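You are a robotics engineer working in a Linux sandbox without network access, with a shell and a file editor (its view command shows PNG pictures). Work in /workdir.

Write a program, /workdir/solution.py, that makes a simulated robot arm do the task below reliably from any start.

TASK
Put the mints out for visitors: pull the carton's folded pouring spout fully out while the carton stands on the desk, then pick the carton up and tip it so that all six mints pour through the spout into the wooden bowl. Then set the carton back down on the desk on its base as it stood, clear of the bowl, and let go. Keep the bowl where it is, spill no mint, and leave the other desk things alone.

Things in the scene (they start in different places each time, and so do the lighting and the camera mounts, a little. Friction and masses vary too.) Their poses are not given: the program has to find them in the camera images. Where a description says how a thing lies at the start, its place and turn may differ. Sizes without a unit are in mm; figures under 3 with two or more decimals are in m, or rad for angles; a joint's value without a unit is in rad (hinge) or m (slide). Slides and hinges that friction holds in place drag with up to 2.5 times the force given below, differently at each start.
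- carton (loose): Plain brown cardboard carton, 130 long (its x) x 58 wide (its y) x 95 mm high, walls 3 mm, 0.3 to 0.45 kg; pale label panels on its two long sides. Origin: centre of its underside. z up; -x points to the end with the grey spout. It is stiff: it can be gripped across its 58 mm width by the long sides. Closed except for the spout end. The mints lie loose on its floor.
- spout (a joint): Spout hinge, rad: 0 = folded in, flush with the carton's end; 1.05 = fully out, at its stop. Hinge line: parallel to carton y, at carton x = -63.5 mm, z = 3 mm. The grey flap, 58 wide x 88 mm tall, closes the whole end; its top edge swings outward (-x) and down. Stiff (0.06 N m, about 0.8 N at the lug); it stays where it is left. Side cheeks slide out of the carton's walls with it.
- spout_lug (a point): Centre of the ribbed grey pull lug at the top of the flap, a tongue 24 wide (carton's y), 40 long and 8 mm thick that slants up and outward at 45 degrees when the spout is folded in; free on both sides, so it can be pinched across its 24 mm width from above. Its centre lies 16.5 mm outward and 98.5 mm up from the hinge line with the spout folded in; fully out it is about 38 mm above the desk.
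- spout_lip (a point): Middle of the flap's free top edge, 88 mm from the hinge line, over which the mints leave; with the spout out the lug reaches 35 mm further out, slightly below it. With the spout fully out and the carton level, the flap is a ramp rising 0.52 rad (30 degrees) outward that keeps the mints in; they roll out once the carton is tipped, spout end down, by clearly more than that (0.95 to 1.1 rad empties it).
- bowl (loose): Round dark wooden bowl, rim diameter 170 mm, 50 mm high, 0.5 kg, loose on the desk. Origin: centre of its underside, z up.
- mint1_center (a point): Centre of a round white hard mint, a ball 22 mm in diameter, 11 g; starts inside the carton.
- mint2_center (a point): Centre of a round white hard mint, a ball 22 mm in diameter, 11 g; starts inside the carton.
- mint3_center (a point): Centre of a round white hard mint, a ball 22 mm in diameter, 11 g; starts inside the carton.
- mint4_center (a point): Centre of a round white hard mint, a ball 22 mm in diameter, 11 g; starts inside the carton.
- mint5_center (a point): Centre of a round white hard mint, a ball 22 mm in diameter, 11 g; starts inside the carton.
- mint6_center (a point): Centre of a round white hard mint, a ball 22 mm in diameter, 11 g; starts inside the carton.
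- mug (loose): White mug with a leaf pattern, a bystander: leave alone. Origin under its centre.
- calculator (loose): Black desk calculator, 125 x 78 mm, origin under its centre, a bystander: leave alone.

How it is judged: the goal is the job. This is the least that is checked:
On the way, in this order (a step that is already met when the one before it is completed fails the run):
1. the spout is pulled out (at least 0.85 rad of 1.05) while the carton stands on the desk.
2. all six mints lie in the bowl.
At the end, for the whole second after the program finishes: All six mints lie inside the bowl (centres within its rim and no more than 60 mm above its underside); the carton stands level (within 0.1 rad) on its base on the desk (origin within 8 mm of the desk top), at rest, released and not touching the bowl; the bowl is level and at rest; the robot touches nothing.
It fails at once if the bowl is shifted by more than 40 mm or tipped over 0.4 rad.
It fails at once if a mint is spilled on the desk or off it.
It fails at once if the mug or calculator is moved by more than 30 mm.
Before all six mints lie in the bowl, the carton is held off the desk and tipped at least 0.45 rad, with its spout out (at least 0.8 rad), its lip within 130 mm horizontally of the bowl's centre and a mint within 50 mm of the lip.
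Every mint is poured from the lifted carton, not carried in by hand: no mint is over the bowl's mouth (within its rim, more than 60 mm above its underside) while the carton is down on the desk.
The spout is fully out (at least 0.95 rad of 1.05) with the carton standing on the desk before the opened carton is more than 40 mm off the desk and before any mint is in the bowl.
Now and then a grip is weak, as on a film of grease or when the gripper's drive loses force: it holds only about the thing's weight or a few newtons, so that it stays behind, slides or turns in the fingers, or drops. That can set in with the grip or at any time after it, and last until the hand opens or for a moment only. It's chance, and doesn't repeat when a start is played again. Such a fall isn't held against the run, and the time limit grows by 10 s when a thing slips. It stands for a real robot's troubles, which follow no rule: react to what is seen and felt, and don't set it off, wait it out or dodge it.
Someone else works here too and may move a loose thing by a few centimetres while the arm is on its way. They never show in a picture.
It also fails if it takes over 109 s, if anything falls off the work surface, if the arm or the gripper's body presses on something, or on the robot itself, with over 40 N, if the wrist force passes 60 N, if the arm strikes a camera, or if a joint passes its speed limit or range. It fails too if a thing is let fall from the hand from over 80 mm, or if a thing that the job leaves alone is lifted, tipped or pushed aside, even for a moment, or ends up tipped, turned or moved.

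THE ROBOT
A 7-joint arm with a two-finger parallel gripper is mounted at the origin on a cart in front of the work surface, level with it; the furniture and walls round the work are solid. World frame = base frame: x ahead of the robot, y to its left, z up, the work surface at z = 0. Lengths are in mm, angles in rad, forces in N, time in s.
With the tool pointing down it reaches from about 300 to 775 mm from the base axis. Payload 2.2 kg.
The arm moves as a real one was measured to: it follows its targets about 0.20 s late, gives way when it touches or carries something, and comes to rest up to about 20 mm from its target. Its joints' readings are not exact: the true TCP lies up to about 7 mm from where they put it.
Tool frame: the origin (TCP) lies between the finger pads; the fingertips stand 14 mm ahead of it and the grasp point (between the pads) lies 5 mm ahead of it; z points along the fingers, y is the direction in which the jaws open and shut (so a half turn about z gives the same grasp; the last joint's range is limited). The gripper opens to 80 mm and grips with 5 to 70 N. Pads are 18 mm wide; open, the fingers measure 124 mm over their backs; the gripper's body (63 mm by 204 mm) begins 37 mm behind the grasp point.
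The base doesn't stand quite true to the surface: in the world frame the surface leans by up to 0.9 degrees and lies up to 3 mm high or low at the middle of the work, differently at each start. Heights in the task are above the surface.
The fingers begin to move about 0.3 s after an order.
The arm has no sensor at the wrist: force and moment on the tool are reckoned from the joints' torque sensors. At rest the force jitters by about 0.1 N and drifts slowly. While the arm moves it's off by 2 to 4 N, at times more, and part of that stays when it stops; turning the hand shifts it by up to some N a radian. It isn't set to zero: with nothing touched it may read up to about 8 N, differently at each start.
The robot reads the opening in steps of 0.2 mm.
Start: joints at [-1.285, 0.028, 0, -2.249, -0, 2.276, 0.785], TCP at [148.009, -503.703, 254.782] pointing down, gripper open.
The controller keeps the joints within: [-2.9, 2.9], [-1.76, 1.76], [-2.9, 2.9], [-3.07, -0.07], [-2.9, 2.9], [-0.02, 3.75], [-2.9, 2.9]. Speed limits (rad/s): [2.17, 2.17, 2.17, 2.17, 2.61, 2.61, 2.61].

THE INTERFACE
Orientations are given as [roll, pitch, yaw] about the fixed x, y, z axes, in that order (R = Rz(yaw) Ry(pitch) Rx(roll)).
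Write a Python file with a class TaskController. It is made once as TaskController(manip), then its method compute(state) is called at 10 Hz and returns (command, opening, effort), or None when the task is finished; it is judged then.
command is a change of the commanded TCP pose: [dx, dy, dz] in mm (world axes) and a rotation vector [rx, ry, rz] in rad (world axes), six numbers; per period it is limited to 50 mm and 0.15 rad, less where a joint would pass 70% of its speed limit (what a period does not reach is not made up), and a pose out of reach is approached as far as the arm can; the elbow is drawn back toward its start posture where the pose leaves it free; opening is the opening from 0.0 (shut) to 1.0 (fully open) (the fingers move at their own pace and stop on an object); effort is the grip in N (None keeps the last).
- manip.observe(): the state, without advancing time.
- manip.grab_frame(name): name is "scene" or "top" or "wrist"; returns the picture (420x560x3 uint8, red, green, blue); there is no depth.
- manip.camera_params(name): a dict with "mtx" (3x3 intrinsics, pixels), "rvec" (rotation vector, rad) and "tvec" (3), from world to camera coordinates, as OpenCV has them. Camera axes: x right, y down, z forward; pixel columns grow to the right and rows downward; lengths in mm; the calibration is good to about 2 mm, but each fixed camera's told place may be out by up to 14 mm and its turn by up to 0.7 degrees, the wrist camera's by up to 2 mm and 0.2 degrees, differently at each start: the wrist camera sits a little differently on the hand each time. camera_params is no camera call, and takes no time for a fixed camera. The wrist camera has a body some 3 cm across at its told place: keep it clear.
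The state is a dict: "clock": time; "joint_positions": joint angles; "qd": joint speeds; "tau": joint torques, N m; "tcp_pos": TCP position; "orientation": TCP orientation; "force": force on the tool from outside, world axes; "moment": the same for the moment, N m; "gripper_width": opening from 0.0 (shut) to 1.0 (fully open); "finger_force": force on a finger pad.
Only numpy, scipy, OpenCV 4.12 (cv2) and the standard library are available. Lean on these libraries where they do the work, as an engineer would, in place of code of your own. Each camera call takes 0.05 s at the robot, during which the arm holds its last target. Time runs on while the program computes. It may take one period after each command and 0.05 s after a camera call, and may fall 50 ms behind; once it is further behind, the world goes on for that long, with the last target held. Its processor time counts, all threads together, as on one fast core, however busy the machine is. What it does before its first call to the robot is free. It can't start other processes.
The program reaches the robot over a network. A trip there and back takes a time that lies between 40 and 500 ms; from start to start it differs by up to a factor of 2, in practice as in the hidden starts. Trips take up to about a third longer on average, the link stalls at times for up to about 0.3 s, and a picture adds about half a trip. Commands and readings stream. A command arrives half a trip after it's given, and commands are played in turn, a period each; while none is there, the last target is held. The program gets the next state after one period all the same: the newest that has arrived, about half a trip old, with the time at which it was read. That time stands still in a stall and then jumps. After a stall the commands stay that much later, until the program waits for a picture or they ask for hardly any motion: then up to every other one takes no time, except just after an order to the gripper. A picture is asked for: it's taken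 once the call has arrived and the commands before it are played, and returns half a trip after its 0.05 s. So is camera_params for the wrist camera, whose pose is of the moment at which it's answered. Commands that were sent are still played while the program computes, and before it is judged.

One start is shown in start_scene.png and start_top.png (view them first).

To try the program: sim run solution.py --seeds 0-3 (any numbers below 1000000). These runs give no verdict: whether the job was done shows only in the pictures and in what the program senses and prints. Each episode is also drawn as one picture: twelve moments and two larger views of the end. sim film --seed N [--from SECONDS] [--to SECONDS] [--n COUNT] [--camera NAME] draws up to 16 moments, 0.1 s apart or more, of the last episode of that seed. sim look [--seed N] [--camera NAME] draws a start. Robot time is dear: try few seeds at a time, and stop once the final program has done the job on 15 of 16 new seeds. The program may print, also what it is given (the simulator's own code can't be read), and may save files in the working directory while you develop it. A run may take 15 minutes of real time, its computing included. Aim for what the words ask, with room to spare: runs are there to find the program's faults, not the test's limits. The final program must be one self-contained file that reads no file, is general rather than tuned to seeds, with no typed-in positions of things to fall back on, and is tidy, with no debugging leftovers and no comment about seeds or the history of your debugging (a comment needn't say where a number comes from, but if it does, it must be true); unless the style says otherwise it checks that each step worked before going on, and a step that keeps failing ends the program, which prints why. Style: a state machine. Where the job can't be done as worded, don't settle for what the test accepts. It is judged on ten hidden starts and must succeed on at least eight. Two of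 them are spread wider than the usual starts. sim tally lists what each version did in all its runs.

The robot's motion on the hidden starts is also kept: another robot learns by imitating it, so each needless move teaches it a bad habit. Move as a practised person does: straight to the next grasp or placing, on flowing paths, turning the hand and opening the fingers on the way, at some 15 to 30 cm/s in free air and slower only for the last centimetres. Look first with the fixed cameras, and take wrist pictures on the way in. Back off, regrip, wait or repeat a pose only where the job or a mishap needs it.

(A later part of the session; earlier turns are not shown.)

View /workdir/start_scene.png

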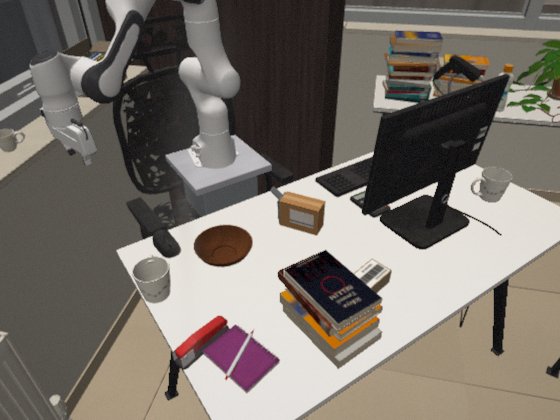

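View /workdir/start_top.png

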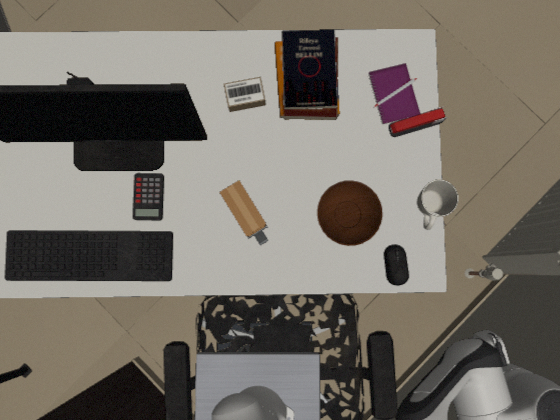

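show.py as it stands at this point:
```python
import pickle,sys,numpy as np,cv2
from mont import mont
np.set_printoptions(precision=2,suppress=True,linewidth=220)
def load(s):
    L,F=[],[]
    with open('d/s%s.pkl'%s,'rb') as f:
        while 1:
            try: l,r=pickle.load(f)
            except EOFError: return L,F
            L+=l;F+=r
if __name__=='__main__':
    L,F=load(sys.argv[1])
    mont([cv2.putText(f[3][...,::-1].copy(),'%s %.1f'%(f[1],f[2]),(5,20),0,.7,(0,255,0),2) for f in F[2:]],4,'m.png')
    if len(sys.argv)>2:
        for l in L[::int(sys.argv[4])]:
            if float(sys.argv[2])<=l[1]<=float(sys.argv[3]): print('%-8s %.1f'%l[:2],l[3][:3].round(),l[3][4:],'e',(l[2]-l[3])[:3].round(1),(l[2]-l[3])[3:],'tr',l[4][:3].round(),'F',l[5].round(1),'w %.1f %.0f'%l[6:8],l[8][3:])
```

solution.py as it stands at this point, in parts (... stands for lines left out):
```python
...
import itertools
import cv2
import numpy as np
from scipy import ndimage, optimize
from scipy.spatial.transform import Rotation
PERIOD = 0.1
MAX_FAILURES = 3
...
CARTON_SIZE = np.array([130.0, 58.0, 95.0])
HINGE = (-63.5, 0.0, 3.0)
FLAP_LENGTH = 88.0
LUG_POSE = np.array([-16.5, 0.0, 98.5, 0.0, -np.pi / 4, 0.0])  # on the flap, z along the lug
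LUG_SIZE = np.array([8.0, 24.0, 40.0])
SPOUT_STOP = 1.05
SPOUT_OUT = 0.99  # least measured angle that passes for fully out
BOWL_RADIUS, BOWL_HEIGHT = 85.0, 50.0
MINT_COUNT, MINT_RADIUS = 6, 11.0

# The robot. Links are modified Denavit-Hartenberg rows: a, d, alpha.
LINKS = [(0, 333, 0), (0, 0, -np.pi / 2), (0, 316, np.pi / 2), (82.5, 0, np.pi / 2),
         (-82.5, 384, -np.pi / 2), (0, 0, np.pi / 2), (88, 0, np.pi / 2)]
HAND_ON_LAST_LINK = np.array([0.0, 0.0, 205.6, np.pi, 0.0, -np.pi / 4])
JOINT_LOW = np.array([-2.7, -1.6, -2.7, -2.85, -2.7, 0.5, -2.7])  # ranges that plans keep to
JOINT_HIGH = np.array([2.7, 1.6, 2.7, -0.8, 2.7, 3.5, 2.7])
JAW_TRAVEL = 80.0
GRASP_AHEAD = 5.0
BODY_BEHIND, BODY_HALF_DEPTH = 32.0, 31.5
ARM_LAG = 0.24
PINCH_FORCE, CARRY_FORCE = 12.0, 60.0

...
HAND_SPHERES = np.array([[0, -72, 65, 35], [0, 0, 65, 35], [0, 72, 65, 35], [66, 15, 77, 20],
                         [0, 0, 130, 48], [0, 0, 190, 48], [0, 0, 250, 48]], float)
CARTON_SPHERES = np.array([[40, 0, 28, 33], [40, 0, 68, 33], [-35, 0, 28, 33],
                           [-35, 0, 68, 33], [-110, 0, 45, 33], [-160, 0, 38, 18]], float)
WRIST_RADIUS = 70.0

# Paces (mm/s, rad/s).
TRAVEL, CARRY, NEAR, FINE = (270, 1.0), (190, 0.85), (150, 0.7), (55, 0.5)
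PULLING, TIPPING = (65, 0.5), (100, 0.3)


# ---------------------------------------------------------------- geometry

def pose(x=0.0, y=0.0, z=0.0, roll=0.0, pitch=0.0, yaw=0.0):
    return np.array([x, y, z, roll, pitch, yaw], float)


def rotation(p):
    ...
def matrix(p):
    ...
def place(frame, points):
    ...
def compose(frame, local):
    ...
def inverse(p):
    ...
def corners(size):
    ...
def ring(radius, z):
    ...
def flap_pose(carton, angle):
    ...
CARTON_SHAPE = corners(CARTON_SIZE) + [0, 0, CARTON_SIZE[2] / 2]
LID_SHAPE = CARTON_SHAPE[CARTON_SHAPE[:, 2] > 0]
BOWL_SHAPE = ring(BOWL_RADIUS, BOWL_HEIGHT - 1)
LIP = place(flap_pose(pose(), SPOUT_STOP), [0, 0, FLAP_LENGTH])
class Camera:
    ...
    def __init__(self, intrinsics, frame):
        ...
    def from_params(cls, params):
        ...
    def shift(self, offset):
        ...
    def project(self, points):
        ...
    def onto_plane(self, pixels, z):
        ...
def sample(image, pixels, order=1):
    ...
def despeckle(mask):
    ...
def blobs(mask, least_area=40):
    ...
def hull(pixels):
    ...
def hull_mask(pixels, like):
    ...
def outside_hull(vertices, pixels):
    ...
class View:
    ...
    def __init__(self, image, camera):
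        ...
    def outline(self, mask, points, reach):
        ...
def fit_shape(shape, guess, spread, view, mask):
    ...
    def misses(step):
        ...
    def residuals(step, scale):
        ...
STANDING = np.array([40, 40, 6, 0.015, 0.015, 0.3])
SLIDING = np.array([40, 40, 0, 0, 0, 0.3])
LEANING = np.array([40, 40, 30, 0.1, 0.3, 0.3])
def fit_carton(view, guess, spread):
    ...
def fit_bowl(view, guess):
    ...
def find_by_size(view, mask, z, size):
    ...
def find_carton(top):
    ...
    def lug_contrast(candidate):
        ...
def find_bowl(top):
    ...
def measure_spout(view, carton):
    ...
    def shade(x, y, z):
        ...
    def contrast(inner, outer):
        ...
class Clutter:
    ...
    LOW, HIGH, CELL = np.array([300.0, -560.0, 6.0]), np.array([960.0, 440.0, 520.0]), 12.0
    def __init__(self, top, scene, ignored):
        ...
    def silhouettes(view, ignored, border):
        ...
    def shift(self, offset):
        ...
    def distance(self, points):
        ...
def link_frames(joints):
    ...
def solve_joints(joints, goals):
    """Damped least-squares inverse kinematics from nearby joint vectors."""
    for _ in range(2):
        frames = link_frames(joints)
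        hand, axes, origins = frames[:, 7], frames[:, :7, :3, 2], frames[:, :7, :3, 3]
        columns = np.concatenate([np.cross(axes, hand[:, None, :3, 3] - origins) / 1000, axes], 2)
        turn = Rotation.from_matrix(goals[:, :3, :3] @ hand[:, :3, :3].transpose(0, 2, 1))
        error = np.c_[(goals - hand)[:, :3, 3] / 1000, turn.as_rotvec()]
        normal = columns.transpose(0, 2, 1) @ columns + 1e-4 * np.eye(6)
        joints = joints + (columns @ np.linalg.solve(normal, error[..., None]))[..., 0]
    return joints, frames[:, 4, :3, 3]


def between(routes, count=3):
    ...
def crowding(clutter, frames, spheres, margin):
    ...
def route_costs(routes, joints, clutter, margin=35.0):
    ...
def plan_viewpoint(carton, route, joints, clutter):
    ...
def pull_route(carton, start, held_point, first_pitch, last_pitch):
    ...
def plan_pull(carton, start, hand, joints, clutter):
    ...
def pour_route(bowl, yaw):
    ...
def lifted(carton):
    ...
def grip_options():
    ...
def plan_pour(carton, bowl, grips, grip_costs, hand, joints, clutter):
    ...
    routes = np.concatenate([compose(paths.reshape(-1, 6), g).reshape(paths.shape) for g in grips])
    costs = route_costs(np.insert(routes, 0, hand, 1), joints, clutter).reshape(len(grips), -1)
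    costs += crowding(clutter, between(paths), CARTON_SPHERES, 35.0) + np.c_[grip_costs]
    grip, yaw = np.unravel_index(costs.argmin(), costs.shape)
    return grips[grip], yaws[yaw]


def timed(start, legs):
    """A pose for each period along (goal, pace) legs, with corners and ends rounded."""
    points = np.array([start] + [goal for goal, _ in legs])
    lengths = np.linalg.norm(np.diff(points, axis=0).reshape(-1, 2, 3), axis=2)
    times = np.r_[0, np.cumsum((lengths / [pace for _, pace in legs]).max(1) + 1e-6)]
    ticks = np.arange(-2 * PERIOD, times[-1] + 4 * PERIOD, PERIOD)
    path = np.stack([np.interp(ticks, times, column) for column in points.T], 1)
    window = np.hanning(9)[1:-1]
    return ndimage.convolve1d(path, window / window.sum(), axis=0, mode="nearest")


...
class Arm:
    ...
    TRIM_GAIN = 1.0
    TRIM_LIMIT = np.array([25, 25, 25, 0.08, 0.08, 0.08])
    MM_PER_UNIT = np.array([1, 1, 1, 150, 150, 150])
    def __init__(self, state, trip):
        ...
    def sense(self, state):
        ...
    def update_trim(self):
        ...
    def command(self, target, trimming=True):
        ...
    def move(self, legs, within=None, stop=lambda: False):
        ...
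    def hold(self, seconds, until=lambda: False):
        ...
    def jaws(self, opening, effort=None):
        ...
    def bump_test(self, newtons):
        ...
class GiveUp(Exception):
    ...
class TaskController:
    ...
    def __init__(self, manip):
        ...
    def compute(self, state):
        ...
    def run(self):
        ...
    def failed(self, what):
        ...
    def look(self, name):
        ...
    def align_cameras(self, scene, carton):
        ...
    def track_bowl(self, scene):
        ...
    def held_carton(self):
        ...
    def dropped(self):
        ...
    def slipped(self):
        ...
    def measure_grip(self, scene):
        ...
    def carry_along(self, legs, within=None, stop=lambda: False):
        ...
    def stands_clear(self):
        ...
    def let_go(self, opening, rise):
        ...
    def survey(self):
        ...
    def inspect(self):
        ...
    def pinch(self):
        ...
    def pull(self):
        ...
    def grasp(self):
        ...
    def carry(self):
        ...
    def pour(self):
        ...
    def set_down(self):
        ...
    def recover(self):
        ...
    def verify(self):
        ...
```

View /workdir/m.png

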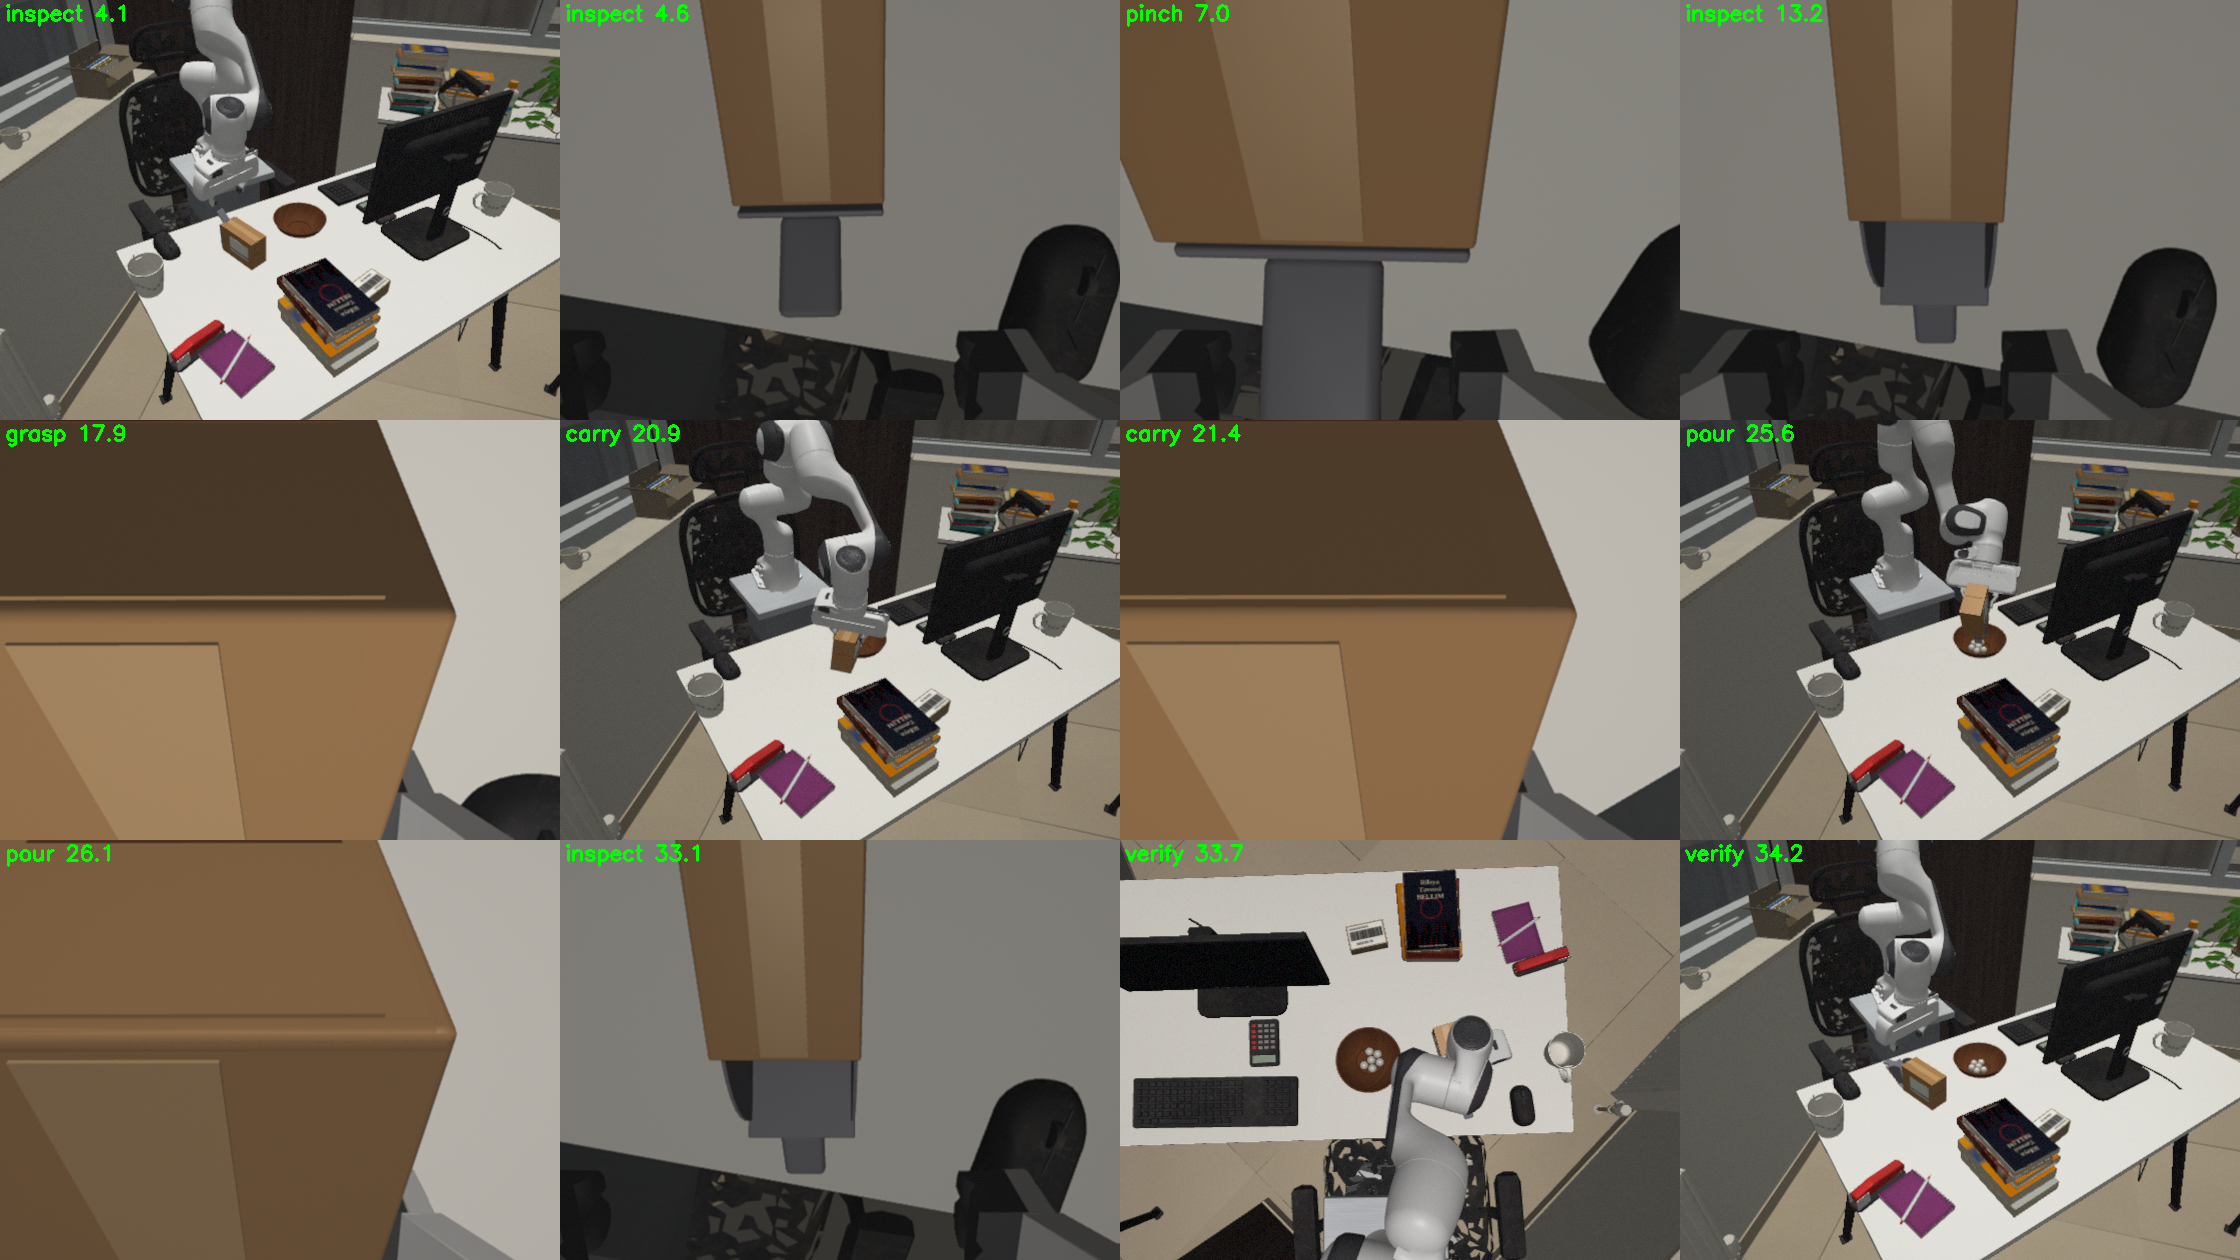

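```bash
cd /workdir; cat > t3.py <<'E'
from solution import *
from show import load
import sys
L,F=load(sys.argv[1])
q0=np.array([-1.285, 0.028, 0, -2.249, -0, 2.276, 0.785])
for k in (0,.01,.02,.04,.08):
    q=L[0][8][None].copy(); E=[]
    for l in L:
        fr=link_frames(q); ax=fr[0,:7,:3,2]; J=np.c_[np.cross(ax,fr[0,7,:3,3]-fr[0,:7,:3,3])/1000,ax].T
        n=np.linalg.svd(J)[2][-1]
        q=q+k*n*(n@((q0-q[0])*eval(sys.argv[2])))
        q,_=solve_joints(q,matrix(l[2])[None]); E.append(q[0]-l[8])
    print(k,np.abs(E).max(0),np.abs(E).mean())
for l in L[::12]: print(l[0],'%.1f'%l[1],l[8])
E
python3 t3.py 3 1 | head -5;  python3 t3.py 3 "np.array([0,0,3,0,0,0,0])"
```

```text
0 [0.49 0.05 0.52 0.02 0.34 0.08 0.24] 0.14467281949400954
0.01 [0.49 0.05 0.49 0.02 0.34 0.07 0.24] 0.1470479937528536
0.02 [0.51 0.05 0.51 0.02 0.34 0.07 0.25] 0.14977181790314
0.04 [0.56 0.05 0.56 0.02 0.35 0.06 0.25] 0.1525874147282866
0.08 [0.67 0.05 0.67 0.02 0.35 0.06 0.25] 0.15377291271885757
0 [0.49 0.05 0.52 0.02 0.34 0.08 0.24] 0.14467281949400954
0.01 [0.24 0.01 0.23 0.01 0.17 0.02 0.12] 0.044992112406842776
0.02 [0.15 0.   0.14 0.01 0.1  0.01 0.07] 0.02551975772667747
0.04 [0.1  0.   0.1  0.   0.06 0.01 0.05] 0.01986853177286243
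0.08 [0.19 0.01 0.19 0.   0.07 0.01 0.05] 0.02434575099348201
inspect 1.2 [-1.29  0.03  0.   -2.26  0.    2.28  0.79]
inspect 2.5 [-1.18 -0.    0.1  -2.35 -0.    2.28  0.63]
pinch 4.7 [-0.69  0.14  0.31 -2.29 -0.16  2.3   0.28]
pinch 5.9 [-0.58  0.25  0.19 -2.29 -0.29  2.3   0.32]
pull 7.7 [-0.47  0.31  0.08 -2.29 -0.3   2.33  0.35]
pull 8.8 [-0.48  0.26  0.01 -2.46 -0.24  2.58  0.27]
pull 10.0 [-0.49  0.37 -0.05 -2.54 -0.24  2.81  0.22]
inspect 11.2 [-0.48  0.38 -0.07 -2.54 -0.23  2.81  0.2 ]
inspect 12.4 [-0.39  0.13 -0.01 -2.39 -0.15  2.44  0.2 ]
grasp 14.2 [-0.33  0.23 -0.   -2.2  -0.16  2.24  0.29]
grasp 15.4 [-0.24  0.57 -0.04 -1.91 -0.21  2.12  0.38]
grasp 16.6 [-0.21  0.57 -0.07 -1.91 -0.21  2.12  0.38]
carry 18.3 [-0.19  0.57 -0.08 -1.91 -0.21  2.12  0.38]
carry 19.6 [-0.16  0.47 -0.09 -1.85 -0.07  1.96  0.59]
pour 21.8 [-0.1   0.48 -0.06 -1.8   0.17  2.07  1.35]
pour 23.0 [-0.06  0.4  -0.04 -1.99  0.04  2.38  1.47]
pour 24.2 [ 0.14  0.17 -0.17 -2.31 -0.59  2.68  2.06]
set_down 26.4 [ 0.21  0.05 -0.18 -2.42 -1.25  2.65  2.71]
set_down 27.6 [-0.    0.22 -0.08 -2.19 -0.1   2.49  1.62]
set_down 28.8 [-0.25  0.45  0.01 -1.85 -0.03  1.97  0.69]
set_down 30.0 [-0.27  0.56 -0.01 -1.91 -0.22  2.09  0.38]
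inspect 31.2 [-0.22  0.57 -0.05 -1.91 -0.22  2.11  0.38]
inspect 32.4 [-0.26  0.29 -0.08 -2.12 -0.17  2.23  0.28]
```

```bash
cd /workdir; cat > ed.py <<'E'
s=open('solution.py').read()
def rep(a,b):
    global s
    assert s.count(a)==1,a
    s=s.replace(a,b)
def span(a,b,new):
    global s
    i=s.index(a); j=s.index(b,i) if b else len(s)
    s=s[:i]+new+s[j:]
def save(): open('solution.py','w').write(s)
E
python3 - <<'E'
from ed import *
rep('''from nearby joint vectors."""
''','''from nearby joint vectors.

    Like the arm's controller, it draws the elbow back. Also returns the wrists' centres.
    """
    joints = joints * [1, 1, 0.7, 1, 1, 1, 1]
''')
span("def timed(","    ticks =",'''def timed(start, joints, legs):
    """A pose for each period along (goal, pace) legs, with corners and ends rounded."""
    points, times, joints = [start], [0.0], solve_joints(joints[None], matrix(start[None]))[0]
    for goal, pace in legs:
        lengths = np.linalg.norm((goal - points[-1]).reshape(2, 3), axis=1)
        duration = (lengths / pace).max() + 1e-6
        pieces = int(np.ceil(duration / 0.3))
        for point in np.linspace(points[-1], goal, pieces + 1)[1:]:
            before, joints = joints, solve_joints(joints, matrix(point[None]))[0]
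            turning = np.abs(joints - before).max() / JOINT_PACE
            points.append(point)
            times.append(times[-1] + max(duration / pieces, turning))
''')
rep("for column in points.T]","for column in np.transpose(points)]")
rep("PULLING, TIPPING = (65, 0.5), (100, 0.3)\n","PULLING, TIPPING = (65, 0.5), (100, 0.3)\nJOINT_PACE = 1.1\n")
rep("[-2.7, -1.6, -2.7, -2.85, -2.7, 0.5, -2.7]","[-2.6, -1.6, -2.6, -2.85, -2.6, 0.5, -2.55]")
rep("[2.7, 1.6, 2.7, -0.8, 2.7, 3.5, 2.7]","[2.6, 1.6, 2.6, -0.8, 2.6, 3.5, 2.55]")
save()
E
for s in $(seq 42 99); do sim look --seed $s --camera top | awk -v s=$s '{system("cp "$2" d/top"s".png")}'; done
for s in $(seq 0 11); do cp pics/look_$((s+1)).png d/top$s.png; done; for s in $(seq 12 41); do cp pics/look_$((s+3)).png d/top$s.png; done
cat > lay.py <<'E'
from solution import *
from show import load
import pickle
L,F=load(3); cam=Camera(F[0][4],F[0][5]); cam.shift([4.4,6.7,0]); ref=F[0][3]
sift=cv2.SIFT_create(); m=np.zeros((420,560),'u1'); m[20:300,:450]=1; m[20:125,270:345]=0; m[150:235,:410]=0; m[60:150,:220]=0
k0,d0=sift.detectAndCompute(ref,m); out={}
for s in range(100):
    im=cv2.imread('d/top%d.png'%s)[...,::-1].copy(); k,d=sift.detectAndCompute(im,None)
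    mt=[a for a,b in cv2.BFMatcher().knnMatch(d0,d,k=2) if a.distance<.8*b.distance]
    A,inl=cv2.estimateAffinePartial2D(np.float32([k[a.trainIdx].pt for a in mt]),np.float32([k0[a.queryIdx].pt for a in mt]))
    v=View(cv2.warpAffine(im,A,(560,420),flags=cv2.INTER_NEAREST,borderMode=cv2.BORDER_REPLICATE),cam); c,b=find_carton(v),find_bowl(v)
    if c is None or b is None: print('MISS',s,c,b); continue
    q=fit_bowl(v,b)[1]
    if q<.9: print('q',s,q)
    out[s]=(c,b)
pickle.dump(out,open('d/lay.pkl','wb'))
a=np.array([np.r_[c[[0,1,5]],b[:2],np.linalg.norm((c-b)[:2])] for c,b in out.values()]); print(np.percentile(a,[0,5,50,95,100],axis=0))
E
python3 lay.py
cat > t4.py <<'E'
from solution import *
from show import load
import pickle,time
L,F=load(3); top,sc=[View(f[3],Camera(f[4],f[5])) for f in F[:2]]
c,b=find_carton(top),find_bowl(top); sc.camera.shift((b-fit_bowl(sc,b)[0])[:3])
lug = place(compose(flap_pose(c, 0.1), LUG_POSE), corners(LUG_SIZE + 10))
cl=Clutter(top,sc,[place(c,CARTON_SHAPE),lug,place(b,BOWL_SHAPE)]); cl.shift([4.4,6.7,0])
h=((cl.field<0)*np.arange(1,cl.field.shape[2]+1)).max(2)[::-1,::-1]
cv2.imwrite('m.png',cv2.resize(cv2.applyColorMap((h*5.8).astype('u1'),cv2.COLORMAP_JET),None,fx=8,fy=8,interpolation=0))
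B={'mon':([695,125,120],[760,700,450]),'book':([770,-210,0],[1000,-55,150]),'mug':([492,-495,0],[578,-405,110]),'box':([795,-15,0],[880,90,55]),'stap':([725,-480,0],[800,-345,45]),'mouse':([335,-385,0],[435,-325,35])}
def gap(fr,sp):
    c=sp[:,:3]@fr[...,:3,:3].swapaxes(-1,-2)+fr[...,None,:3,3]
    return min((int((np.linalg.norm(c-c.clip(*v),axis=-1)-sp[:,3]).min()),k) for k,v in B.items())
def go(q,r):
    Q=[]
    for f in between(np.array(r)[None],5): q=solve_joints(q[None],f)[0][0];Q.append(q)
    return np.array(Q),gap(between(np.array(r)[None],5),HAND_SPHERES)
for s,(c,b) in pickle.load(open('d/lay.pkl','rb')).items():
    q,h=L[0][8],L[0][2]
    v=plan_viewpoint(c,[h],q,cl); Q,g0=go(q,[h,v]); q=Q[-1]
    r=plan_pull(c,.05,v,q,cl); Q1,g1=go(q,[v]+r)
    t=time.process_time();g,y=plan_pour(c,b,*grip_options(),v,q,cl);t=time.process_time()-t
    P=np.vstack([c,lifted(c),pour_route(b,y)]); Q,g2=go(q,np.vstack([v,compose(P,g)])); g3=gap(between(P[None],5),CARTON_SPHERES)
    print(s,c[:2].round(),'%.2f'%c[5],b[:2].round(),'vp %.2f pull %.2f %.2f q4 %.2f| grip %d %.2f yaw %.1f'%(v[4],r[0][4],r[-1][4],Q1[:,3].min(),g[0],g[4],y),'q4 %.1f q5 %.1f q6 %.1f q7 %.1f'%(Q[:,3].max(),abs(Q[:,4]).max(),Q[:,5].max(),abs(Q[:,6]).max()),[(i,x) for i,x in enumerate((g0,g1,g2,g3)) if x[0]<25])
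print(t)
E
python3 t4.py
```

View /workdir/m.png

```text
q 20 0.6051282051282051
q 61 0.890625
q 71 0.825136612021858
q 95 0.78125
[[ 483.89 -341.54   -0.74  483.96 -347.69  149.58]
 [ 508.87 -306.36   -0.59  518.42 -301.91  164.87]
 [ 578.47 -114.55   -0.01  594.29  -99.76  263.34]
 [ 660.85  104.24    0.6   653.13   94.99  387.27]
 [ 689.61  161.42    0.72  678.24  147.62  467.54]]
0 [592.   6.] -0.48 [ 544. -264.] vp 0.05 pull 0.30 0.15 q4 -2.44| grip -25 0.28 yaw 2.0 q4 -1.5 q5 0.4 q6 2.6 q7 1.9 []
1 [ 525. -199.] 0.17 [653.  45.] vp 0.15 pull 0.30 0.15 q4 -2.52| grip -5 0.42 yaw -1.4 q4 -1.6 q5 0.7 q6 2.3 q7 2.8 [(2, (7, 'mon'))]
2 [ 528. -184.] 0.21 [612.  54.] vp 0.15 pull 0.30 0.15 q4 -2.53| grip -5 0.42 yaw -1.2 q4 -1.6 q5 0.8 q6 2.4 q7 2.7 [(2, (16, 'mon'))]
3 [ 524. -177.] 0.25 [506.  32.] vp 0.15 pull 0.30 0.15 q4 -2.54| grip -5 0.42 yaw -0.6 q4 -1.7 q5 1.4 q6 2.8 q7 2.6 []
4 [591.  55.] -0.14 [ 559. -277.] vp 0.05 pull 0.30 0.15 q4 -2.49| grip -25 0.00 yaw 2.2 q4 -1.0 q5 0.4 q6 2.6 q7 2.0 []
5 [ 639. -273.] -0.00 [587. -13.] vp 0.05 pull 0.30 0.15 q4 -2.10| grip -5 0.42 yaw -1.2 q4 -1.1 q5 0.9 q6 2.5 q7 2.7 []
6 [549. 104.] 0.08 [ 591. -140.] vp -0.15 pull -0.25 -0.25 q4 -2.79| grip -5 0.10 yaw 1.8 q4 -1.6 q5 0.7 q6 2.7 q7 1.6 []
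7 [ 637. -209.] 0.44 [650.  -5.] vp -0.05 pull 0.30 0.15 q4 -2.07| grip -5 0.42 yaw -1.4 q4 -1.3 q5 0.7 q6 2.3 q7 2.7 [(2, (19, 'mon'))]
8 [506. 161.] 0.62 [ 658. -205.] vp -0.05 pull -0.25 -0.25 q4 -2.73| grip -45 -0.30 yaw -1.2 q4 -1.6 q5 0.9 q6 3.2 q7 3.1 [(2, (22, 'book'))]
9 [ 578. -252.] 0.26 [678.  11.] vp 0.15 pull 0.30 0.15 q4 -2.25| grip -5 0.42 yaw -2.2 q4 -1.3 q5 0.4 q6 2.5 q7 3.2 [(1, (24, 'mug')), (2, (-23, 'mon')), (3, (19, 'mouse'))]
10 [631.  20.] -0.06 [ 615. -302.] vp 0.05 pull 0.30 -0.25 q4 -2.60| grip -25 0.00 yaw 2.2 q4 -0.3 q5 0.3 q6 2.6 q7 1.9 []
11 [ 613. -174.] -0.31 [614.  42.] vp -0.05 pull 0.30 -0.25 q4 -2.59| grip -5 0.42 yaw -1.2 q4 -1.4 q5 0.8 q6 2.4 q7 2.7 []
12 [ 533. -204.] 0.01 [614.  55.] vp 0.15 pull 0.30 0.15 q4 -2.53| grip -5 0.42 yaw -1.2 q4 -1.6 q5 0.8 q6 2.4 q7 2.7 [(2, (14, 'mon'))]
13 [635.  60.] 0.29 [ 545. -286.] vp -0.05 pull 0.10 -0.25 q4 -2.57| grip -40 -0.10 yaw 0.2 q4 -1.8 q5 1.9 q6 3.1 q7 2.0 [(3, (10, 'book'))]
14 [ 523. -231.] -0.02 [594.  75.] vp 0.15 pull 0.30 -0.25 q4 -2.68| grip -5 0.42 yaw -1.4 q4 -1.8 q5 0.8 q6 2.4 q7 2.9 [(2, (16, 'mon'))]
15 [ 632. -289.] -0.21 [631.  16.] vp -0.15 pull 0.30 0.15 q4 -2.16| grip -5 0.42 yaw -1.4 q4 -1.0 q5 0.8 q6 2.5 q7 2.8 []
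16 [ 517. -185.] -0.13 [528. 118.] vp 0.15 pull 0.30 -0.25 q4 -2.83| grip -5 0.42 yaw -1.4 q4 -1.9 q5 0.8 q6 2.5 q7 3.0 []
17 [ 573. -290.] -0.15 [602.  48.] vp -0.05 pull 0.30 0.15 q4 -2.31| grip -5 0.42 yaw -1.2 q4 -1.4 q5 0.9 q6 2.4 q7 2.7 [(2, (18, 'mug'))]
18 [ 494. -219.] 0.30 [570.  94.] vp 0.15 pull 0.30 0.15 q4 -2.53| grip -5 0.42 yaw -1.6 q4 -2.0 q5 0.7 q6 2.4 q7 3.0 []
19 [ 526. -185.] -0.41 [620.  40.] vp 0.15 pull 0.30 -0.25 q4 -2.82| grip -5 0.42 yaw -1.2 q4 -1.6 q5 0.8 q6 2.4 q7 2.7 []
20 [650. -41.] -0.12 [ 620. -348.] vp 0.15 pull 0.30 -0.25 q4 -2.54| grip -5 0.10 yaw 1.4 q4 -1.1 q5 0.7 q6 2.3 q7 1.4 []
21 [ 520. -101.] -0.32 [ 643. -288.] vp 0.15 pull 0.30 -0.05 q4 -2.81| grip -5 0.28 yaw 1.4 q4 -1.3 q5 0.6 q6 2.3 q7 1.3 []
22 [585.   3.] -0.27 [ 600. -287.] vp 0.15 pull 0.30 -0.05 q4 -2.62| grip -5 0.10 yaw 1.8 q4 -1.1 q5 0.6 q6 2.5 q7 1.6 []
23 [549. 132.] -0.15 [ 597. -252.] vp -0.15 pull 0.30 0.15 q4 -2.58| grip -5 0.10 yaw 1.8 q4 -1.3 q5 0.6 q6 2.7 q7 1.6 []
24 [ 545. -174.] -0.10 [568.  82.] vp 0.15 pull 0.30 -0.25 q4 -2.76| grip -5 0.42 yaw -1.6 q4 -1.8 q5 0.7 q6 2.4 q7 3.0 []
25 [660. -16.] -0.14 [ 634. -187.] vp -0.05 pull 0.30 -0.25 q4 -2.51| grip -40 -0.10 yaw 2.0 q4 -0.8 q5 0.6 q6 2.7 q7 1.7 []
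26 [ 484. -245.] -0.60 [594.  69.] vp -0.05 pull -0.25 -0.25 q4 -2.83| grip -5 0.42 yaw -1.4 q4 -1.9 q5 0.8 q6 2.5 q7 2.9 [(2, (21, 'mon'))]
27 [ 649. -132.] -0.40 [ 505. -219.] vp -0.05 pull 0.30 -0.25 q4 -2.48| grip -25 0.00 yaw 1.0 q4 -1.9 q5 1.2 q6 2.6 q7 1.6 []
28 [690.  50.] -0.59 [ 484. -226.] vp -0.15 pull -0.10 -0.10 q4 -2.15| grip -5 0.42 yaw 2.0 q4 -1.2 q5 0.5 q6 2.7 q7 1.9 [(1, (10, 'mon')), (2, (-34, 'mon'))]
29 [ 642. -109.] 0.38 [607.  84.] vp -0.15 pull 0.30 -0.25 q4 -2.39| grip -5 0.42 yaw -1.4 q4 -1.4 q5 0.7 q6 2.5 q7 2.9 [(2, (2, 'mon'))]
30 [682.  22.] 0.72 [ 588. -209.] vp 0.05 pull 0.30 -0.25 q4 -2.22| grip -40 -0.10 yaw 2.2 q4 -0.8 q5 0.5 q6 2.6 q7 1.9 []
31 [ 541. -177.] 0.26 [642.  -0.] vp 0.15 pull 0.30 0.15 q4 -2.49| grip -5 0.42 yaw -1.4 q4 -1.6 q5 0.7 q6 2.3 q7 2.7 []
32 [520. -90.] 0.22 [ 590. -278.] vp 0.15 pull 0.30 -0.05 q4 -2.77| grip -5 0.28 yaw 1.6 q4 -1.5 q5 0.6 q6 2.4 q7 1.5 []
33 [ 642. -229.] -0.08 [573. -77.] vp -0.15 pull 0.30 0.15 q4 -2.20| grip -25 0.00 yaw 1.4 q4 -1.8 q5 1.1 q6 2.6 q7 1.6 []
34 [580. 139.] 0.05 [ 647. -126.] vp -0.15 pull 0.30 0.15 q4 -2.51| grip -25 0.00 yaw 2.0 q4 -1.1 q5 0.6 q6 2.7 q7 1.6 []
35 [ 520. -270.] 0.41 [520.  35.] vp -0.15 pull 0.30 -0.25 q4 -2.41| grip -5 0.42 yaw -0.6 q4 -1.7 q5 1.3 q6 2.8 q7 2.6 [(3, (-4, 'mouse'))]
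36 [575. -82.] -0.42 [ 608. -300.] vp 0.15 pull 0.30 -0.05 q4 -2.63| grip -5 0.28 yaw 1.4 q4 -1.4 q5 0.6 q6 2.3 q7 1.4 []
37 [ 495. -177.] 0.19 [607.  92.] vp 0.15 pull 0.30 0.15 q4 -2.63| grip -5 0.42 yaw -1.4 q4 -1.8 q5 0.7 q6 2.4 q7 2.9 [(2, (-4, 'mon'))]
38 [626.  80.] 0.09 [ 557. -301.] vp -0.05 pull 0.10 0.10 q4 -2.41| grip -40 -0.10 yaw 0.2 q4 -1.7 q5 1.7 q6 3.2 q7 2.2 [(3, (3, 'book'))]
39 [ 566. -130.] 0.05 [574. 122.] vp 0.15 pull 0.30 -0.25 q4 -2.72| grip -5 0.42 yaw -1.6 q4 -1.7 q5 0.7 q6 2.4 q7 3.0 [(2, (14, 'mon'))]
40 [ 601. -271.] -0.73 [538.  17.] vp -0.15 pull 0.30 -0.25 q4 -2.46| grip -5 0.42 yaw -0.8 q4 -1.3 q5 1.2 q6 2.7 q7 2.6 []
41 [619. -19.] 0.07 [ 595. -167.] vp 0.15 pull 0.30 -0.25 q4 -2.64| grip -5 0.10 yaw 1.2 q4 -1.9 q5 1.0 q6 2.4 q7 1.5 []
42 [583.  43.] 0.21 [ 543. -175.] vp 0.15 pull 0.30 -0.25 q4 -2.74| grip -25 0.00 yaw 0.8 q4 -2.0 q5 1.5 q6 2.7 q7 1.6 []
43 [686.  44.] -0.21 [ 609. -316.] vp -0.15 pull -0.25 -0.25 q4 -2.36| grip -45 -0.30 yaw 2.0 q4 0.1 q5 0.6 q6 2.9 q7 1.7 [(2, (21, 'mon'))]
44 [501.  85.] 0.52 [ 652. -280.] vp 0.15 pull 0.30 -0.05 q4 -2.83| grip -40 -0.10 yaw -1.2 q4 -1.3 q5 1.0 q6 3.0 q7 3.0 []
45 [563.  51.] 0.48 [ 644. -194.] vp 0.15 pull 0.30 -0.25 q4 -2.70| grip -25 0.00 yaw 1.4 q4 -1.5 q5 0.9 q6 2.7 q7 1.5 []
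46 [ 606. -244.] -0.32 [605. -92.] vp -0.05 pull 0.30 0.15 q4 -2.30| grip -25 0.00 yaw 1.6 q4 -1.7 q5 0.9 q6 2.5 q7 1.6 []
47 [529. -86.] -0.06 [ 658. -224.] vp 0.15 pull 0.30 -0.05 q4 -2.80| grip -5 0.10 yaw 1.6 q4 -1.2 q5 0.7 q6 2.5 q7 1.4 []
48 [563. 103.] -0.32 [ 556. -280.] vp -0.15 pull 0.30 0.15 q4 -2.53| grip -5 0.10 yaw 2.0 q4 -1.3 q5 0.5 q6 2.7 q7 1.8 []
49 [ 561. -119.] 0.65 [550.  46.] vp 0.05 pull 0.30 -0.05 q4 -2.44| grip -5 0.42 yaw -1.2 q4 -1.8 q5 0.9 q6 2.5 q7 2.8 []
50 [648. -36.] 0.48 [ 607. -277.] vp 0.15 pull 0.30 -0.25 q4 -2.41| grip -5 0.10 yaw 1.8 q4 -1.1 q5 0.6 q6 2.4 q7 1.6 []
51 [ 603. -262.] 0.15 [587. -69.] vp 0.15 pull 0.30 0.15 q4 -2.19| grip -5 0.10 yaw 2.0 q4 -1.7 q5 0.6 q6 2.5 q7 1.7 [(1, (20, 'mug'))]
52 [ 551. -308.] -0.74 [639.  12.] vp -0.15 pull -0.25 -0.25 q4 -2.54| grip -25 0.00 yaw -1.2 q4 -1.7 q5 1.3 q6 2.7 q7 3.1 []
53 [ 539. -193.] -0.09 [530. -15.] vp 0.15 pull 0.30 -0.25 q4 -2.75| grip -5 0.42 yaw -0.8 q4 -1.7 q5 1.2 q6 2.8 q7 2.6 []
54 [ 567. -267.] -0.08 [491.  -9.] vp -0.05 pull 0.30 0.15 q4 -2.35| grip -5 0.42 yaw -0.6 q4 -1.5 q5 1.5 q6 2.9 q7 2.6 []
55 [ 547. -237.] -0.00 [566.  73.] vp 0.05 pull 0.30 0.15 q4 -2.44| grip -5 0.42 yaw -1.6 q4 -1.7 q5 0.7 q6 2.4 q7 3.0 []
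56 [672. -22.] 0.17 [ 555. -204.] vp 0.15 pull 0.30 -0.25 q4 -2.46| grip -25 0.00 yaw 2.2 q4 -1.3 q5 0.4 q6 2.5 q7 1.9 []
57 [555.  46.] -0.34 [ 644. -220.] vp 0.15 pull 0.30 0.15 q4 -2.57| grip -5 0.10 yaw 1.4 q4 -1.5 q5 0.8 q6 2.5 q7 1.4 []
58 [588. -90.] -0.24 [ 616. -301.] vp 0.15 pull 0.30 -0.25 q4 -2.71| grip -5 0.28 yaw 1.4 q4 -1.4 q5 0.6 q6 2.3 q7 1.4 []
59 [513.   7.] -0.20 [ 563. -160.] vp 0.15 pull 0.30 -0.05 q4 -2.85| grip -5 0.10 yaw 1.2 q4 -2.0 q5 1.1 q6 2.6 q7 1.5 []
60 [ 611. -176.] 0.60 [519. -48.] vp -0.05 pull 0.30 0.15 q4 -2.15| grip -5 0.10 yaw 1.6 q4 -1.8 q5 1.0 q6 2.5 q7 1.6 []
61 [ 626. -185.] 0.25 [646. 109.] vp -0.15 pull 0.30 0.15 q4 -2.25| grip -5 0.42 yaw -1.4 q4 -1.4 q5 0.7 q6 2.5 q7 2.8 [(2, (-27, 'mon'))]
62 [ 561. -110.] -0.20 [627.  25.] vp 0.15 pull 0.30 -0.25 q4 -2.78| grip -5 0.42 yaw -1.2 q4 -1.5 q5 0.8 q6 2.4 q7 2.7 []
63 [641.  84.] 0.07 [ 623. -287.] vp -0.15 pull 0.10 0.10 q4 -2.38| grip -45 -0.30 yaw -1.0 q4 -1.6 q5 0.6 q6 3.5 q7 2.5 [(3, (7, 'mon'))]
64 [631.  56.] -0.28 [ 596. -187.] vp -0.05 pull 0.10 0.10 q4 -2.36| grip -40 -0.10 yaw 2.2 q4 -0.9 q5 0.5 q6 2.7 q7 1.8 []
65 [632. -33.] 0.25 [ 570. -286.] vp -0.05 pull 0.30 -0.25 q4 -2.55| grip -5 0.42 yaw 1.6 q4 -1.5 q5 0.5 q6 2.4 q7 1.6 []
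66 [644.  67.] 0.02 [ 624. -318.] vp -0.15 pull -0.10 -0.10 q4 -2.48| grip -40 -0.10 yaw 1.8 q4 -0.3 q5 0.6 q6 2.7 q7 1.6 []
67 [ 524. -304.] -0.43 [ 573. -108.] vp -0.15 pull -0.25 -0.25 q4 -2.68| grip -25 0.00 yaw 1.4 q4 -1.9 q5 1.0 q6 2.7 q7 1.6 [(2, (21, 'mug'))]
68 [638.  43.] 0.27 [ 632. -152.] vp -0.05 pull 0.10 -0.25 q4 -2.56| grip -40 -0.10 yaw 1.4 q4 -1.6 q5 1.0 q6 2.7 q7 1.5 []
69 [635. -59.] 0.09 [ 530. -219.] vp -0.05 pull 0.30 -0.25 q4 -2.57| grip -5 0.10 yaw 0.8 q4 -1.8 q5 1.3 q6 2.6 q7 1.5 []
70 [526.  68.] 0.29 [ 631. -164.] vp 0.15 pull 0.30 -0.05 q4 -2.81| grip -5 0.10 yaw 1.6 q4 -1.5 q5 0.8 q6 2.5 q7 1.5 []
71 [533. 116.] 0.13 [ 630. -224.] vp -0.15 pull -0.25 -0.25 q4 -2.84| grip -5 0.10 yaw 1.6 q4 -1.4 q5 0.7 q6 2.7 q7 1.5 []
72 [ 628. -262.] -0.42 [595.  43.] vp -0.15 pull 0.30 0.15 q4 -2.23| grip -5 0.42 yaw -1.2 q4 -1.1 q5 0.9 q6 2.5 q7 2.7 []
73 [ 552. -306.] -0.69 [588. -50.] vp -0.15 pull -0.25 -0.25 q4 -2.56| grip -40 -0.10 yaw 1.6 q4 -1.8 q5 1.0 q6 2.7 q7 1.6 []
74 [601. -93.] 0.09 [ 588. -276.] vp 0.05 pull 0.30 -0.25 q4 -2.65| grip -5 0.28 yaw 1.6 q4 -1.5 q5 0.6 q6 2.4 q7 1.5 []
75 [ 624. -170.] 0.08 [607.  55.] vp -0.15 pull 0.30 -0.25 q4 -2.49| grip -5 0.42 yaw -1.2 q4 -1.4 q5 0.8 q6 2.5 q7 2.7 [(2, (16, 'mon'))]
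76 [ 628. -217.] -0.55 [520.  68.] vp -0.15 pull 0.30 -0.25 q4 -2.47| grip -5 0.42 yaw -1.0 q4 -1.3 q5 1.1 q6 2.6 q7 2.8 []
77 [533. -69.] -0.30 [ 528. -308.] vp 0.15 pull 0.30 -0.05 q4 -2.78| grip -5 0.42 yaw 0.6 q4 -1.5 q5 0.9 q6 2.5 q7 1.1 []
78 [ 557. -334.] -0.33 [539.   6.] vp -0.05 pull 0.30 0.15 q4 -2.30| grip -45 -0.30 yaw -0.6 q4 -2.2 q5 0.8 q6 3.6 q7 2.4 [(2, (9, 'mug')), (3, (8, 'mouse'))]
79 [549.  91.] 0.21 [ 570. -299.] vp 0.15 pull -0.25 -0.25 q4 -2.82| grip -5 0.10 yaw 1.8 q4 -1.3 q5 0.6 q6 2.5 q7 1.7 []
80 [583. -69.] -0.35 [ 575. -219.] vp 0.15 pull 0.30 -0.05 q4 -2.63| grip -5 0.28 yaw 1.2 q4 -1.8 q5 0.8 q6 2.4 q7 1.4 []
81 [ 530. -305.] -0.27 [561.  46.] vp -0.15 pull 0.30 -0.25 q4 -2.63| grip -40 -0.10 yaw -1.0 q4 -2.1 q5 1.6 q6 2.8 q7 3.3 [(2, (21, 'mug')), (3, (22, 'mouse'))]
82 [ 616. -318.] 0.33 [548.  21.] vp 0.15 pull 0.30 -0.25 q4 -2.11| grip -5 0.42 yaw -0.8 q4 -1.2 q5 1.2 q6 2.7 q7 2.6 [(1, (-16, 'mug')), (3, (17, 'mouse'))]
83 [ 570. -165.] 0.19 [627.  61.] vp 0.05 pull 0.30 0.15 q4 -2.44| grip -5 0.42 yaw -1.2 q4 -1.5 q5 0.8 q6 2.4 q7 2.7 [(2, (7, 'mon'))]
84 [632. -33.] 0.50 [ 610. -312.] vp 0.15 pull 0.30 -0.25 q4 -2.44| grip -5 0.28 yaw 1.4 q4 -1.4 q5 0.6 q6 2.3 q7 1.4 []
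85 [ 586. -164.] -0.16 [579.  31.] vp 0.05 pull 0.30 -0.25 q4 -2.67| grip -5 0.42 yaw -1.2 q4 -1.6 q5 0.9 q6 2.5 q7 2.8 []
86 [554.  77.] -0.04 [ 625. -180.] vp 0.05 pull 0.30 0.15 q4 -2.60| grip -25 0.00 yaw 1.6 q4 -1.5 q5 0.8 q6 2.7 q7 1.5 []
87 [613.  89.] 0.60 [ 653. -225.] vp -0.05 pull 0.10 -0.25 q4 -2.51| grip -45 -0.30 yaw -1.2 q4 -1.6 q5 0.6 q6 3.0 q7 3.0 [(3, (17, 'mon'))]
88 [ 543. -259.] 0.32 [534.  29.] vp -0.15 pull 0.30 0.15 q4 -2.35| grip -5 0.42 yaw -0.8 q4 -1.7 q5 1.2 q6 2.7 q7 2.7 [(3, (6, 'mouse'))]
89 [ 579. -131.] -0.50 [557. 120.] vp 0.15 pull 0.30 -0.05 q4 -2.60| grip -5 0.42 yaw -1.6 q4 -1.7 q5 0.7 q6 2.4 q7 3.1 []
90 [514. -41.] 0.07 [ 570. -286.] vp 0.15 pull 0.30 -0.05 q4 -2.85| grip -5 0.42 yaw 1.6 q4 -1.6 q5 0.5 q6 2.4 q7 1.6 []
91 [530.  14.] -0.22 [ 643. -171.] vp 0.15 pull 0.30 -0.05 q4 -2.79| grip -5 0.10 yaw 1.4 q4 -1.6 q5 0.9 q6 2.6 q7 1.4 []
92 [ 606. -337.] -0.27 [575. -77.] vp -0.15 pull 0.10 0.10 q4 -2.20| grip -5 0.42 yaw -1.0 q4 -1.0 q5 1.1 q6 2.7 q7 2.6 [(1, (23, 'mug')), (2, (9, 'mug')), (3, (22, 'mouse'))]
93 [ 569. -342.] -0.63 [665.  20.] vp -0.05 pull 0.30 -0.25 q4 -2.50| grip -45 -0.30 yaw 2.0 q4 -1.0 q5 0.8 q6 3.0 q7 1.5 [(2, (-26, 'mon')), (3, (12, 'mug'))]
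94 [509. 130.] 0.12 [ 638. -197.] vp -0.15 pull -0.25 -0.25 q4 -2.81| grip -5 0.10 yaw 1.6 q4 -1.4 q5 0.7 q6 2.7 q7 1.5 []
95 [ 522. -301.] -0.43 [653. 148.] vp -0.15 pull -0.25 -0.25 q4 -2.69| grip -5 0.42 yaw -1.4 q4 -1.6 q5 0.6 q6 2.6 q7 2.8 [(2, (-35, 'mon')), (3, (7, 'mon'))]
96 [680.   1.] 0.12 [ 562. -250.] vp -0.05 pull 0.30 -0.25 q4 -2.45| grip -25 0.00 yaw 2.2 q4 -1.1 q5 0.4 q6 2.5 q7 1.9 []
97 [ 615. -157.] -0.30 [594.  57.] vp 0.05 pull 0.30 -0.25 q4 -2.59| grip -5 0.42 yaw -1.4 q4 -1.4 q5 0.8 q6 2.4 q7 2.9 []
98 [ 612. -252.] -0.19 [557.  43.] vp -0.05 pull 0.30 0.15 q4 -2.26| grip -5 0.42 yaw -1.2 q4 -1.3 q5 0.9 q6 2.5 q7 2.8 []
99 [ 651. -196.] 0.62 [514.   5.] vp -0.15 pull 0.30 0.15 q4 -2.00| grip -45 -0.30 yaw -0.8 q4 -1.9 q5 0.6 q6 3.4 q7 2.1 []
0.054649359000000786
```

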